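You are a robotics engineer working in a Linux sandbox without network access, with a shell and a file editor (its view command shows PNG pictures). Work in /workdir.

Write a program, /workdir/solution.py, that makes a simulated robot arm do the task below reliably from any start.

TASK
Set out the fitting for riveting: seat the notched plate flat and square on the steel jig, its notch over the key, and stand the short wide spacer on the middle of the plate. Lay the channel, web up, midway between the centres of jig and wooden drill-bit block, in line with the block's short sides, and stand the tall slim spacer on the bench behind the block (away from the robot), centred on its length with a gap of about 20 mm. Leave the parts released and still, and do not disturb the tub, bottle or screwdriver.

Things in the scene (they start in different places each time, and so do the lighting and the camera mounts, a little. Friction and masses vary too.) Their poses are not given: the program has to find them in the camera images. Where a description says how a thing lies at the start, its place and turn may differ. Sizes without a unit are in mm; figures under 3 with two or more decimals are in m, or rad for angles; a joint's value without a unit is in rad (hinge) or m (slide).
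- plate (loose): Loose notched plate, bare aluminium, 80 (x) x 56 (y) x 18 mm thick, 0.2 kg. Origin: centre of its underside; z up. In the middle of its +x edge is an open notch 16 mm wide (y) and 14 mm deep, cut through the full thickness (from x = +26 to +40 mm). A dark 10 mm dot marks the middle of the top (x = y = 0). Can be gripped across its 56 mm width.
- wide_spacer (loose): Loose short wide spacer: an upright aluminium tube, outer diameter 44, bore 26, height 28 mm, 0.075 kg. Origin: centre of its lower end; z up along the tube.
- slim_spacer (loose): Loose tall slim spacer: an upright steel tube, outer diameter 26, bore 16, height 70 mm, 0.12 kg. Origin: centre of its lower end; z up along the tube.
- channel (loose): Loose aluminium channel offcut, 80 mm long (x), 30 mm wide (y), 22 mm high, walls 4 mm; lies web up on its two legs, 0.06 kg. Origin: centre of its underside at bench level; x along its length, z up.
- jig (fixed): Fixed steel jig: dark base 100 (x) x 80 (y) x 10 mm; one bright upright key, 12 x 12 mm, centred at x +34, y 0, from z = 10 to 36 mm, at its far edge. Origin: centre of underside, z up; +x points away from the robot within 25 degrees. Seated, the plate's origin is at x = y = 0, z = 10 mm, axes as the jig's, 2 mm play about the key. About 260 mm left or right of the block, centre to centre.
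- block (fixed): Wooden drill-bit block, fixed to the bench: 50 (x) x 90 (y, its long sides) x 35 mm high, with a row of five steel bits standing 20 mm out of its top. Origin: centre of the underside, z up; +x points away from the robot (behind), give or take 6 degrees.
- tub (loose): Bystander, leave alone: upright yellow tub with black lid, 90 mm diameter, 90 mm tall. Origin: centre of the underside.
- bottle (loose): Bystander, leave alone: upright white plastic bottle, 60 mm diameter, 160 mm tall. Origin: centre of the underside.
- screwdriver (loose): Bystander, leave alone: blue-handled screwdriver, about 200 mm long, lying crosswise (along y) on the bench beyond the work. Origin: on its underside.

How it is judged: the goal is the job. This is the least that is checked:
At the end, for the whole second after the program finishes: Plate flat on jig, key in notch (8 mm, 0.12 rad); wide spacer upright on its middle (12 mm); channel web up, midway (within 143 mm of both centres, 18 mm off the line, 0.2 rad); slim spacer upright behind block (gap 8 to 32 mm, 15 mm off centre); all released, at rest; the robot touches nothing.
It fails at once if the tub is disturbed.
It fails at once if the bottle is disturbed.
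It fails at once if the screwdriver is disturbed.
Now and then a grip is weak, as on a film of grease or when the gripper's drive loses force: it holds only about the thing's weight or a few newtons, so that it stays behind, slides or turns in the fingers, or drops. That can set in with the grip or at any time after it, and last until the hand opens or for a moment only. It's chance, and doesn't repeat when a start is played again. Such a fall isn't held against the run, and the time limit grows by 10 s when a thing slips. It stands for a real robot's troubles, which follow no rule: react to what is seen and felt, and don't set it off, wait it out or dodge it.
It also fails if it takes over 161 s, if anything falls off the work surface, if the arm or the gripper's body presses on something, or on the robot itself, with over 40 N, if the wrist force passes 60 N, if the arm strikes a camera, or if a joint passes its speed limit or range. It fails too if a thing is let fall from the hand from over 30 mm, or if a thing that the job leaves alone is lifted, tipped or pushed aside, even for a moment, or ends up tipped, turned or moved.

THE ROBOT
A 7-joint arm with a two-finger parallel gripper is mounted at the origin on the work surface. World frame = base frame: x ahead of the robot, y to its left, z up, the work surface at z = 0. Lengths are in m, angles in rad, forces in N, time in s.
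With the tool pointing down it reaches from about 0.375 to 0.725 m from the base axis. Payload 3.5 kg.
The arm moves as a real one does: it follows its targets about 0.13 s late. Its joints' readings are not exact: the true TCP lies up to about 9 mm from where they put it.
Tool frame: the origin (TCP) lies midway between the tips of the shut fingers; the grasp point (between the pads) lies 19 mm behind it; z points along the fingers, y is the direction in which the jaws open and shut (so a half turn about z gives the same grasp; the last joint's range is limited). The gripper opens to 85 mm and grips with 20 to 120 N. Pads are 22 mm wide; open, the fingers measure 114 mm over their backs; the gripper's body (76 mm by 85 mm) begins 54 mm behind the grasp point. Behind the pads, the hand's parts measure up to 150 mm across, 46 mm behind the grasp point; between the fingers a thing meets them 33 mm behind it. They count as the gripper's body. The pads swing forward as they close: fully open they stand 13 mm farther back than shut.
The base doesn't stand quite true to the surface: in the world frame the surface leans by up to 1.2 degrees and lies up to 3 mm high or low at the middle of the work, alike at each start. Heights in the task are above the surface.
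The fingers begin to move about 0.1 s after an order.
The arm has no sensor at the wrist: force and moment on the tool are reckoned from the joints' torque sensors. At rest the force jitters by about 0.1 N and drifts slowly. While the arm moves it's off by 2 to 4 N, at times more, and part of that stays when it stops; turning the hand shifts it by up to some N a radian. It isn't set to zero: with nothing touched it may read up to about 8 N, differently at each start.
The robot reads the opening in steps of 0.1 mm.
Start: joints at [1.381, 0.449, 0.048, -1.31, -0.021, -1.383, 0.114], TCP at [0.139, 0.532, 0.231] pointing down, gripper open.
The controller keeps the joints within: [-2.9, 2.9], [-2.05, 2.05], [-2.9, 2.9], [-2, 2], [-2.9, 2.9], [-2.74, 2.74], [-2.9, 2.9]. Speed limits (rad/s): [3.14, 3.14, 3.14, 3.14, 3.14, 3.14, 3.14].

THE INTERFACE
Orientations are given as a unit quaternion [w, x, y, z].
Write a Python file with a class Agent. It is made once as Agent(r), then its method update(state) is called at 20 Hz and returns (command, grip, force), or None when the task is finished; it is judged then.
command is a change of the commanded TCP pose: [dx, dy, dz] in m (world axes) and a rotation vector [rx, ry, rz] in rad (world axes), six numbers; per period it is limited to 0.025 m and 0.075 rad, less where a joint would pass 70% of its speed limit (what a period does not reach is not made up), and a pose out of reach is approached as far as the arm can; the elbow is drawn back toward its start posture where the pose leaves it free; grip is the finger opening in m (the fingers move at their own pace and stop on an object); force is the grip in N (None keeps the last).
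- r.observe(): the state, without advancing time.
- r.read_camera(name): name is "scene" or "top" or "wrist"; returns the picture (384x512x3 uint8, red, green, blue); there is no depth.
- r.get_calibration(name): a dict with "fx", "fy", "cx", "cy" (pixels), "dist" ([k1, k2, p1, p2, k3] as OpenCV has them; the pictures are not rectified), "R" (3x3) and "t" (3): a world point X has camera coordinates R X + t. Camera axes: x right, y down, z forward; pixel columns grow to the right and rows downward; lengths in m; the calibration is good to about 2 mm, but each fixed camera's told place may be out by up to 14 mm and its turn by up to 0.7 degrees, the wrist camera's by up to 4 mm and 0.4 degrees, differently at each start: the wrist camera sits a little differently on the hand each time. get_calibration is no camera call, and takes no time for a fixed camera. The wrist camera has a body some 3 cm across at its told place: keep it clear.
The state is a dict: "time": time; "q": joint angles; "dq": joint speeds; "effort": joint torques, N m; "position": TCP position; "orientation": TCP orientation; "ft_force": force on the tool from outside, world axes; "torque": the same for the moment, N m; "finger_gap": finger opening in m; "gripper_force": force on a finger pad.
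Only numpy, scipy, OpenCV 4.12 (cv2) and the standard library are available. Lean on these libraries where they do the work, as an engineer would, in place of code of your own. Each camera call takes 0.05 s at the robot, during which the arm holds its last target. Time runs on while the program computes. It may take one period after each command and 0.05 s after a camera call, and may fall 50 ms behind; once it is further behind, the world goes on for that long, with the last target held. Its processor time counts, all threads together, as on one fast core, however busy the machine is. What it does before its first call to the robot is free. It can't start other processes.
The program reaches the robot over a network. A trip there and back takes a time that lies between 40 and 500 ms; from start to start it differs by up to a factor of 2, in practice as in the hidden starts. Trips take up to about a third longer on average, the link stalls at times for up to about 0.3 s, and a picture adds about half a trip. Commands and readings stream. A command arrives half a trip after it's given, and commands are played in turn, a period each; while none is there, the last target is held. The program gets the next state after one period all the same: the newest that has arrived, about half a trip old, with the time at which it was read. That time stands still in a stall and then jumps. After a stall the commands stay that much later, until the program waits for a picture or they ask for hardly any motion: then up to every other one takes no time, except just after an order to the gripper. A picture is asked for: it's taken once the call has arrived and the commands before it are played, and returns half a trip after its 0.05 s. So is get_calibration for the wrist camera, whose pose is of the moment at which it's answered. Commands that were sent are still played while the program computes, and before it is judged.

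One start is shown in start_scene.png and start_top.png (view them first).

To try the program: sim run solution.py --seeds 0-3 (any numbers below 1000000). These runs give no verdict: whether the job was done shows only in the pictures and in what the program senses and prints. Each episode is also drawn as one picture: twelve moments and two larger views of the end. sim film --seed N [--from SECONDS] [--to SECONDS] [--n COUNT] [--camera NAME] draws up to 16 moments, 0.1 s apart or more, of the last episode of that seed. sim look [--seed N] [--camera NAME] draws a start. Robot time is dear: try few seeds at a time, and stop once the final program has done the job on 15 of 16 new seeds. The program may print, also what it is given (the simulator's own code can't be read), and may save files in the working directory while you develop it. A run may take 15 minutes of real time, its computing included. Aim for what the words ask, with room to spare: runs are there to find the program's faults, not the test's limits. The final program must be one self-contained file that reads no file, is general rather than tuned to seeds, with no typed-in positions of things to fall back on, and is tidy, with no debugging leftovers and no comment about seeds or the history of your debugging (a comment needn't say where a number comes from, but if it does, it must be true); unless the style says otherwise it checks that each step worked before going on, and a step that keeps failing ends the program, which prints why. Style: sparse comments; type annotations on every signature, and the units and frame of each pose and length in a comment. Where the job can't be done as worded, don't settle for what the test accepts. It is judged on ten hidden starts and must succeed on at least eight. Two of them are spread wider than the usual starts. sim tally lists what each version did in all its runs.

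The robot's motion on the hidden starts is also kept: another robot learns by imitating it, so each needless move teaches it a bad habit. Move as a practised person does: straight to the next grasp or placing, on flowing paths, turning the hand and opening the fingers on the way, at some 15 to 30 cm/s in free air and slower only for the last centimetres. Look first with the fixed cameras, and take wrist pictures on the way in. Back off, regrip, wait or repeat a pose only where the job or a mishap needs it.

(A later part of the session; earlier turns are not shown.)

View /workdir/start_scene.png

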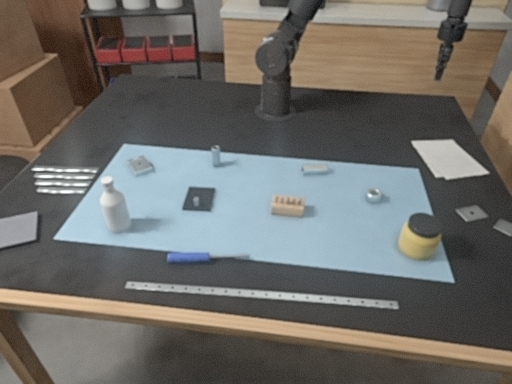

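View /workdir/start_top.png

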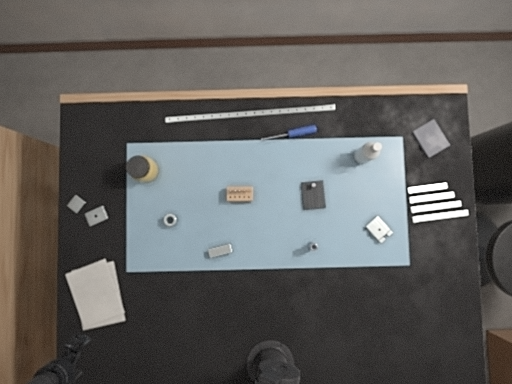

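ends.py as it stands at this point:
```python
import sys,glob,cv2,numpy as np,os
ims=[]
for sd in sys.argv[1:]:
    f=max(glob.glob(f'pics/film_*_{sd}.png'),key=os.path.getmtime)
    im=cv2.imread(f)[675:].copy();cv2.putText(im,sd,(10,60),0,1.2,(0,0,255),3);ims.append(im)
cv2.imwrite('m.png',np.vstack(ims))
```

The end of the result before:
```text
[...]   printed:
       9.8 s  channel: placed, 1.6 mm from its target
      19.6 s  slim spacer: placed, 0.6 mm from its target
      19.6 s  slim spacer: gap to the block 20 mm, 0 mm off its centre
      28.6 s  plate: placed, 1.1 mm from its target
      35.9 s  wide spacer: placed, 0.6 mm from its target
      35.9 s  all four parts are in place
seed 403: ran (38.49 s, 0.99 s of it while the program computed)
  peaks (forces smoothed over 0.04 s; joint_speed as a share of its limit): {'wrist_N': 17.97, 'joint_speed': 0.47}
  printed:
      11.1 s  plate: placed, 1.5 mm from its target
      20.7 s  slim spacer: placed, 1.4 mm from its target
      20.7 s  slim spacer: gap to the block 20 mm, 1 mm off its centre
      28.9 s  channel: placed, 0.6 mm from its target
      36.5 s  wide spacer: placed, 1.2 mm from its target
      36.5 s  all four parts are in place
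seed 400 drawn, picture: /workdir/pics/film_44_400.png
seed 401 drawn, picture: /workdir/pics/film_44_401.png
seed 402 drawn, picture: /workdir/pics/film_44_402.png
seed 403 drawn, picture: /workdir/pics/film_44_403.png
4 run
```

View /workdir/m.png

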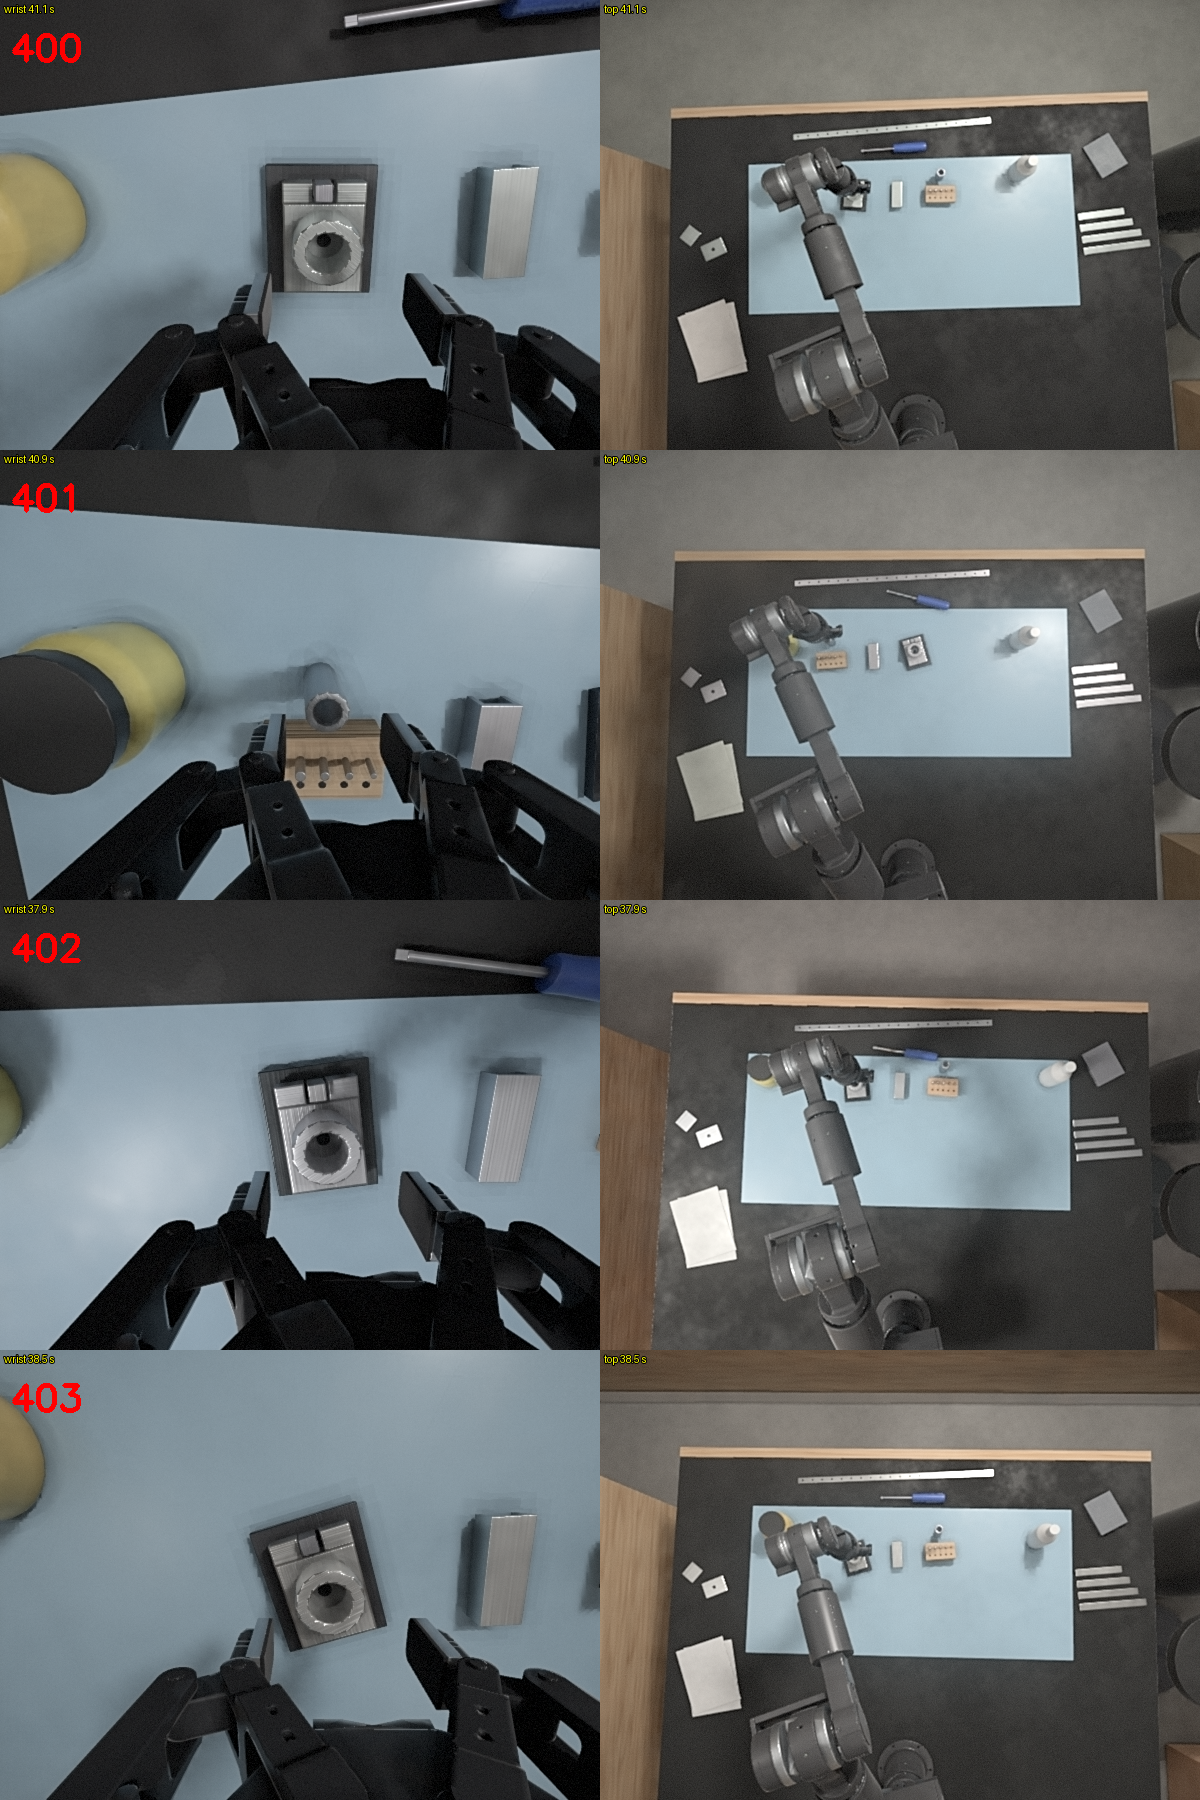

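```bash
cd /workdir && sim run solution.py --seeds 404-407; python3 ends.py 404 405 406 407
```

View /workdir/m.png

```text
seed 404: ran (37.57 s, 1.13 s of it while the program computed)
  peaks (forces smoothed over 0.04 s; joint_speed as a share of its limit): {'wrist_N': 20.42, 'joint_speed': 0.54}
  printed:
      10.2 s  channel: placed, 1.7 mm from its target
      19.7 s  plate: placed, 0.5 mm from its target
      26.8 s  wide spacer: placed, 0.4 mm from its target
      35.6 s  slim spacer: placed, 1.7 mm from its target
      35.6 s  slim spacer: gap to the block 21 mm, 2 mm off its centre
      35.6 s  all four parts are in place
seed 405: ran (38.24 s, 1.18 s of it while the program computed)
  peaks (forces smoothed over 0.04 s; joint_speed as a share of its limit): {'wrist_N': 15.02, 'joint_speed': 0.39}
  printed:
      10.0 s  channel: placed, 0.3 mm from its target
      18.6 s  slim spacer: placed, 1.1 mm from its target
      18.6 s  slim spacer: gap to the block 21 mm, 1 mm off its centre
      28.4 s  plate: placed, 0.5 mm from its target
      36.2 s  wide spacer: placed, 0.5 mm from its target
      36.2 s  all four parts are in place
seed 406: ran (49.13 s, 1.32 s of it while the program computed)
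  peaks (forces smoothed over 0.04 s; joint_speed as a share of its limit): {'wrist_N': 21.54, 'joint_speed': 0.37}
  printed:
      10.6 s  channel: placed, 0.2 mm from its target
      17.2 s  plate: it slipped out of the fingers
      27.6 s  plate: placed, 0.5 mm from its target
      36.5 s  slim spacer: placed, 0.9 mm from its target
      36.5 s  slim spacer: gap to the block 20 mm, 1 mm off its centre
      47.1 s  wide spacer: placed, 0.2 mm from its target
      47.1 s  all four parts are in place
seed 407: ran (40.02 s, 1.26 s of it while the program computed)
  peaks (forces smoothed over 0.04 s; joint_speed as a share of its limit): {'wrist_N': 16.36, 'joint_speed': 0.45}
  printed:
      14.2 s  plate: placed, 1.0 mm from its target
      22.0 s  wide spacer: placed, 0.7 mm from its target
      29.9 s  channel: placed, 0.0 mm from its target
      38.0 s  slim spacer: placed, 0.3 mm from its target
      38.0 s  slim spacer: gap to the block 20 mm, 0 mm off its centre
      38.0 s  all four parts are in place
seed 404 drawn, picture: /workdir/pics/film_48_404.png
seed 405 drawn, picture: /workdir/pics/film_48_405.png
seed 406 drawn, picture: /workdir/pics/film_48_406.png
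seed 407 drawn, picture: /workdir/pics/film_48_407.png
4 run
```

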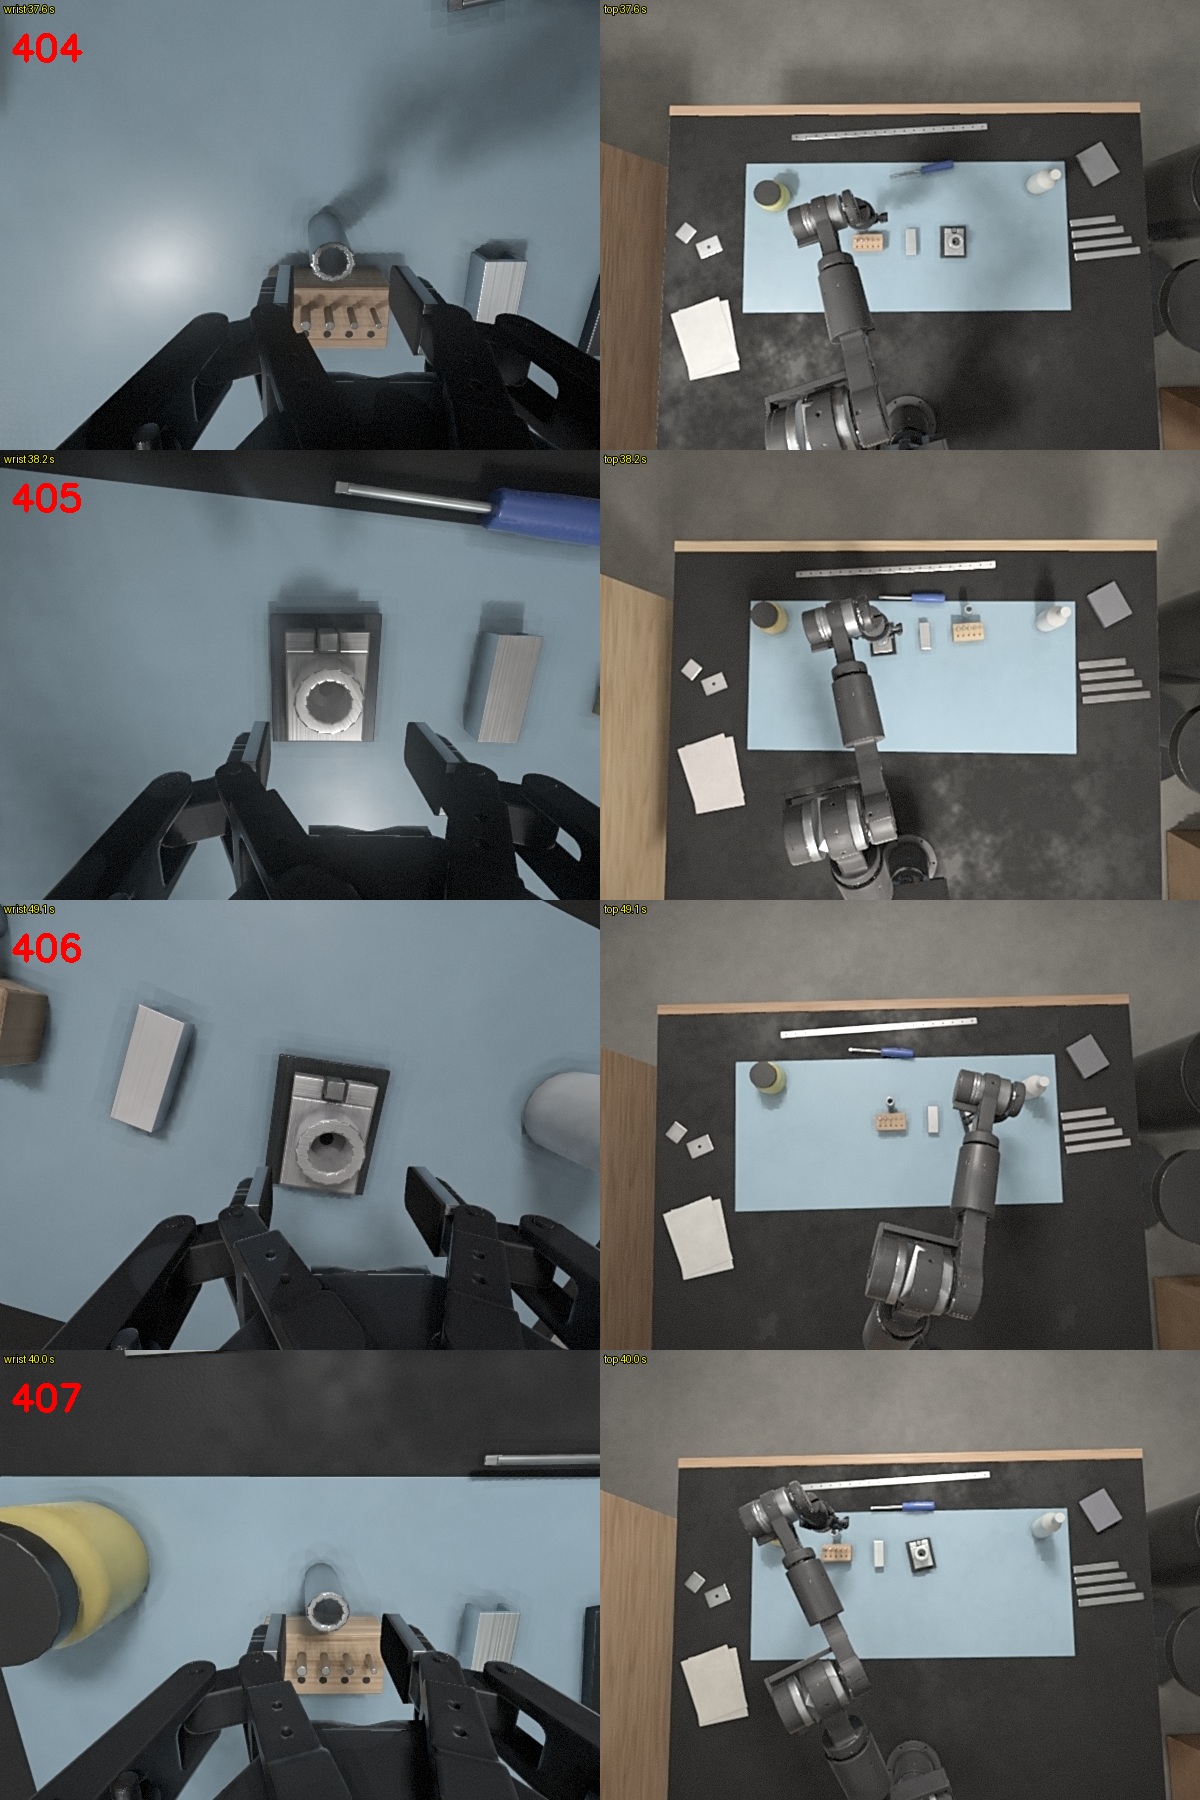

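```bash
cd /workdir && sim run solution.py --seeds 408-411; python3 ends.py 408 409 410 411
```

View /workdir/m.png

```text
seed 408: ran (43.58 s, 1.36 s of it while the program computed)
  peaks (forces smoothed over 0.04 s; joint_speed as a share of its limit): {'wrist_N': 21.29, 'joint_speed': 0.46}
  printed:
       6.6 s  channel: it slipped out of the fingers
      16.6 s  slim spacer: placed, 1.3 mm from its target
      16.6 s  slim spacer: gap to the block 20 mm, 1 mm off its centre
      24.5 s  channel: placed, 0.4 mm from its target
      32.9 s  plate: placed, 0.5 mm from its target
      41.5 s  wide spacer: placed, 1.7 mm from its target
      41.5 s  all four parts are in place
seed 409: ran (42.08 s, 1.05 s of it while the program computed)
  peaks (forces smoothed over 0.04 s; joint_speed as a share of its limit): {'wrist_N': 16.84, 'joint_speed': 0.3}
  printed:
      11.3 s  plate: placed, 1.1 mm from its target
      20.9 s  slim spacer: placed, 0.4 mm from its target
      20.9 s  slim spacer: gap to the block 20 mm, 0 mm off its centre
      29.6 s  wide spacer: placed, 0.7 mm from its target
      40.0 s  channel: placed, 1.0 mm from its target
      40.0 s  all four parts are in place
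seed 410: ran (42.73 s, 1.07 s of it while the program computed)
  peaks (forces smoothed over 0.04 s; joint_speed as a share of its limit): {'wrist_N': 14.5, 'joint_speed': 0.43}
  printed:
      12.9 s  plate: placed, 0.1 mm from its target
      23.2 s  slim spacer: placed, 2.2 mm from its target
      23.2 s  slim spacer: gap to the block 22 mm, 0 mm off its centre
      32.0 s  wide spacer: placed, 0.2 mm from its target
      40.7 s  channel: placed, 0.7 mm from its target
      40.7 s  all four parts are in place
seed 411: ran (46.81 s, 1.72 s of it while the program computed)
  peaks (forces smoothed over 0.04 s; joint_speed as a share of its limit): {'wrist_N': 17.38, 'joint_speed': 0.47}
  printed:
       5.9 s  plate: it slipped out of the fingers
      14.6 s  plate: placed, 0.8 mm from its target
      20.9 s  wide spacer: it has moved in the fingers
      24.6 s  wide spacer: placed, 3.0 mm from its target
      34.9 s  slim spacer: placed, 0.9 mm from its target
      34.9 s  slim spacer: gap to the block 20 mm, 1 mm off its centre
      44.8 s  channel: placed, 1.9 mm from its target
      44.8 s  all four parts are in place
seed 408 drawn, picture: /workdir/pics/film_52_408.png
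seed 409 drawn, picture: /workdir/pics/film_52_409.png
seed 410 drawn, picture: /workdir/pics/film_52_410.png
seed 411 drawn, picture: /workdir/pics/film_52_411.png
4 run
```

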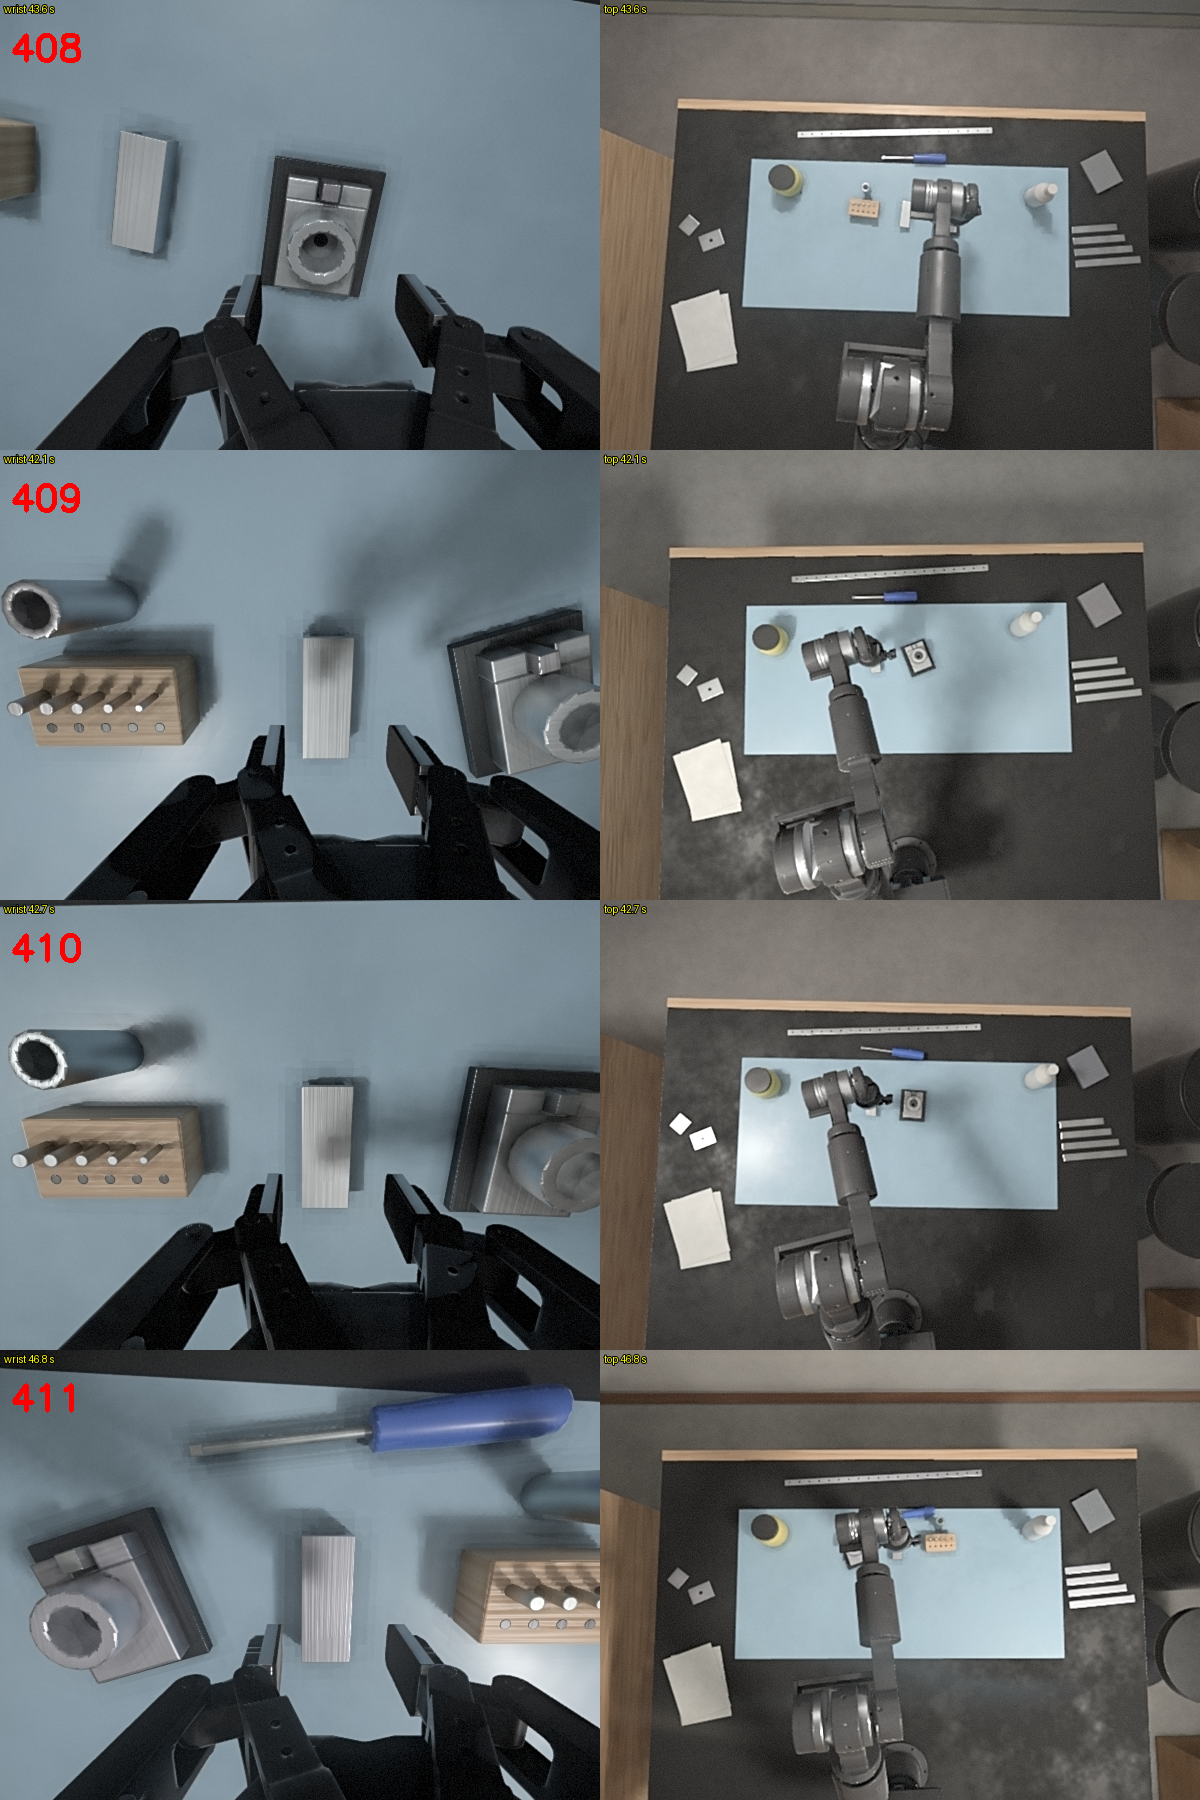

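```bash
cd /workdir && sim run solution.py --seeds 412-415; python3 ends.py 412 413 414 415; sim tally | tail -8
```

View /workdir/m.png

```text
seed 412: ran (40.16 s, 1.03 s of it while the program computed)
  peaks (forces smoothed over 0.04 s; joint_speed as a share of its limit): {'wrist_N': 19.44, 'joint_speed': 0.51}
  printed:
      10.4 s  channel: placed, 0.5 mm from its target
      20.0 s  plate: placed, 1.1 mm from its target
      27.8 s  wide spacer: placed, 0.2 mm from its target
      38.1 s  slim spacer: placed, 0.9 mm from its target
      38.1 s  slim spacer: gap to the block 20 mm, 1 mm off its centre
      38.1 s  all four parts are in place
seed 413: ran (37.26 s, 1.24 s of it while the program computed)
  peaks (forces smoothed over 0.04 s; joint_speed as a share of its limit): {'wrist_N': 16.83, 'joint_speed': 0.37}
  printed:
      10.2 s  channel: placed, 0.8 mm from its target
      19.1 s  slim spacer: placed, 1.0 mm from its target
      19.1 s  slim spacer: gap to the block 20 mm, 1 mm off its centre
      25.1 s  plate: it has moved in the fingers
      28.4 s  plate: placed, 0.9 mm from its target
      35.3 s  wide spacer: placed, 0.1 mm from its target
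      35.3 s  all four parts are in place
seed 414: ran (44.23 s, 1.16 s of it while the program computed)
  peaks (forces smoothed over 0.04 s; joint_speed as a share of its limit): {'wrist_N': 23.76, 'joint_speed': 0.35}
  printed:
      10.4 s  channel: placed, 0.6 mm from its target
      15.1 s  plate: it slipped out of the fingers
      23.6 s  plate: placed, 0.0 mm from its target
      34.0 s  slim spacer: placed, 1.7 mm from its target
      34.0 s  slim spacer: gap to the block 19 mm, 2 mm off its centre
      42.2 s  wide spacer: placed, 0.4 mm from its target
      42.2 s  all four parts are in place
seed 415: ran (43.55 s, 1.01 s of it while the program computed)
  peaks (forces smoothed over 0.04 s; joint_speed as a share of its limit): {'wrist_N': 13.35, 'joint_speed': 0.54}
  printed:
       8.8 s  channel: it has moved in the fingers
      12.1 s  channel: placed, 1.9 mm from its target
      22.7 s  plate: placed, 1.2 mm from its target
      30.8 s  wide spacer: placed, 1.3 mm from its target
      41.5 s  slim spacer: placed, 0.6 mm from its target
      41.5 s  slim spacer: gap to the block 20 mm, 1 mm off its centre
      41.5 s  all four parts are in place
seed 412 drawn, picture: /workdir/pics/film_56_412.png
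seed 413 drawn, picture: /workdir/pics/film_56_413.png
seed 414 drawn, picture: /workdir/pics/film_56_414.png
seed 415 drawn, picture: /workdir/pics/film_56_415.png
4 run
version 9, dev.py: 4 runs, on seeds 0,5-7; peak wrist force 19 N, highest fall 0 mm, largest shift of a thing to be left alone 0 mm
version 10, dev.py: 2 runs, on seeds 8-9; peak wrist force 30 N, highest fall 29 mm, largest shift of a thing to be left alone 21 mm
version 11, dev.py: 3 runs, on seeds 8-10; peak wrist force 57 N, highest fall 59 mm, largest shift of a thing to be left alone 0 mm
version 12, dev.py: 1 runs, on seeds 8; peak wrist force 18 N, highest fall 50 mm, largest shift of a thing to be left alone 0 mm
version 13, solution.py: 4 runs, on seeds 100-103; peak wrist force 27 N, highest fall 0 mm, largest shift of a thing to be left alone 0 mm
version 14, dev.py: 3 runs, on seeds 214,240,300; peak wrist force 19 N, highest fall 10 mm, largest shift of a thing to be left alone 0 mm
version 15, dev.py: 3 runs, on seeds 103,300,316; peak wrist force 21 N, highest fall 0 mm, largest shift of a thing to be left alone 0 mm
version 16, solution.py as it stands: 16 runs, on seeds 400-415; peak wrist force 24 N, highest fall 11 mm, largest shift of a thing to be left alone 0 mm
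```

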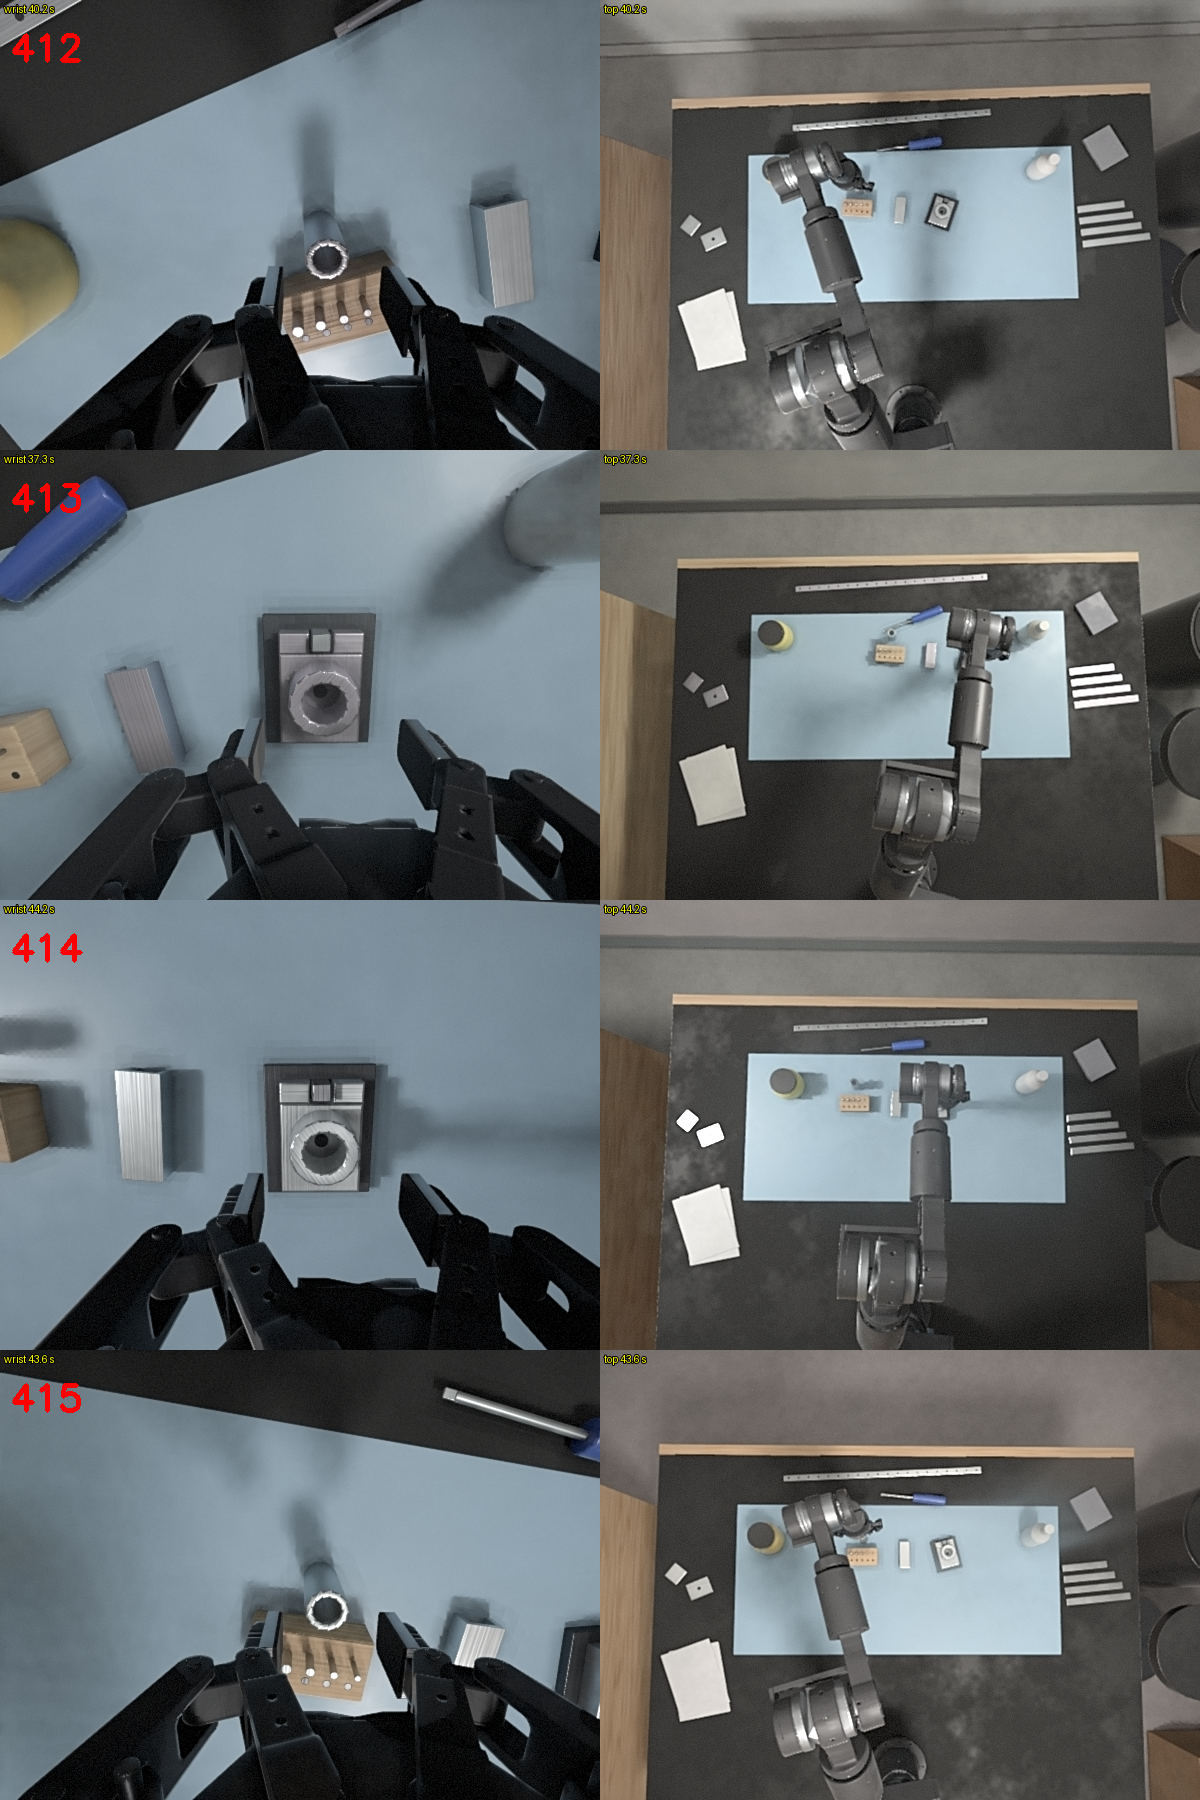

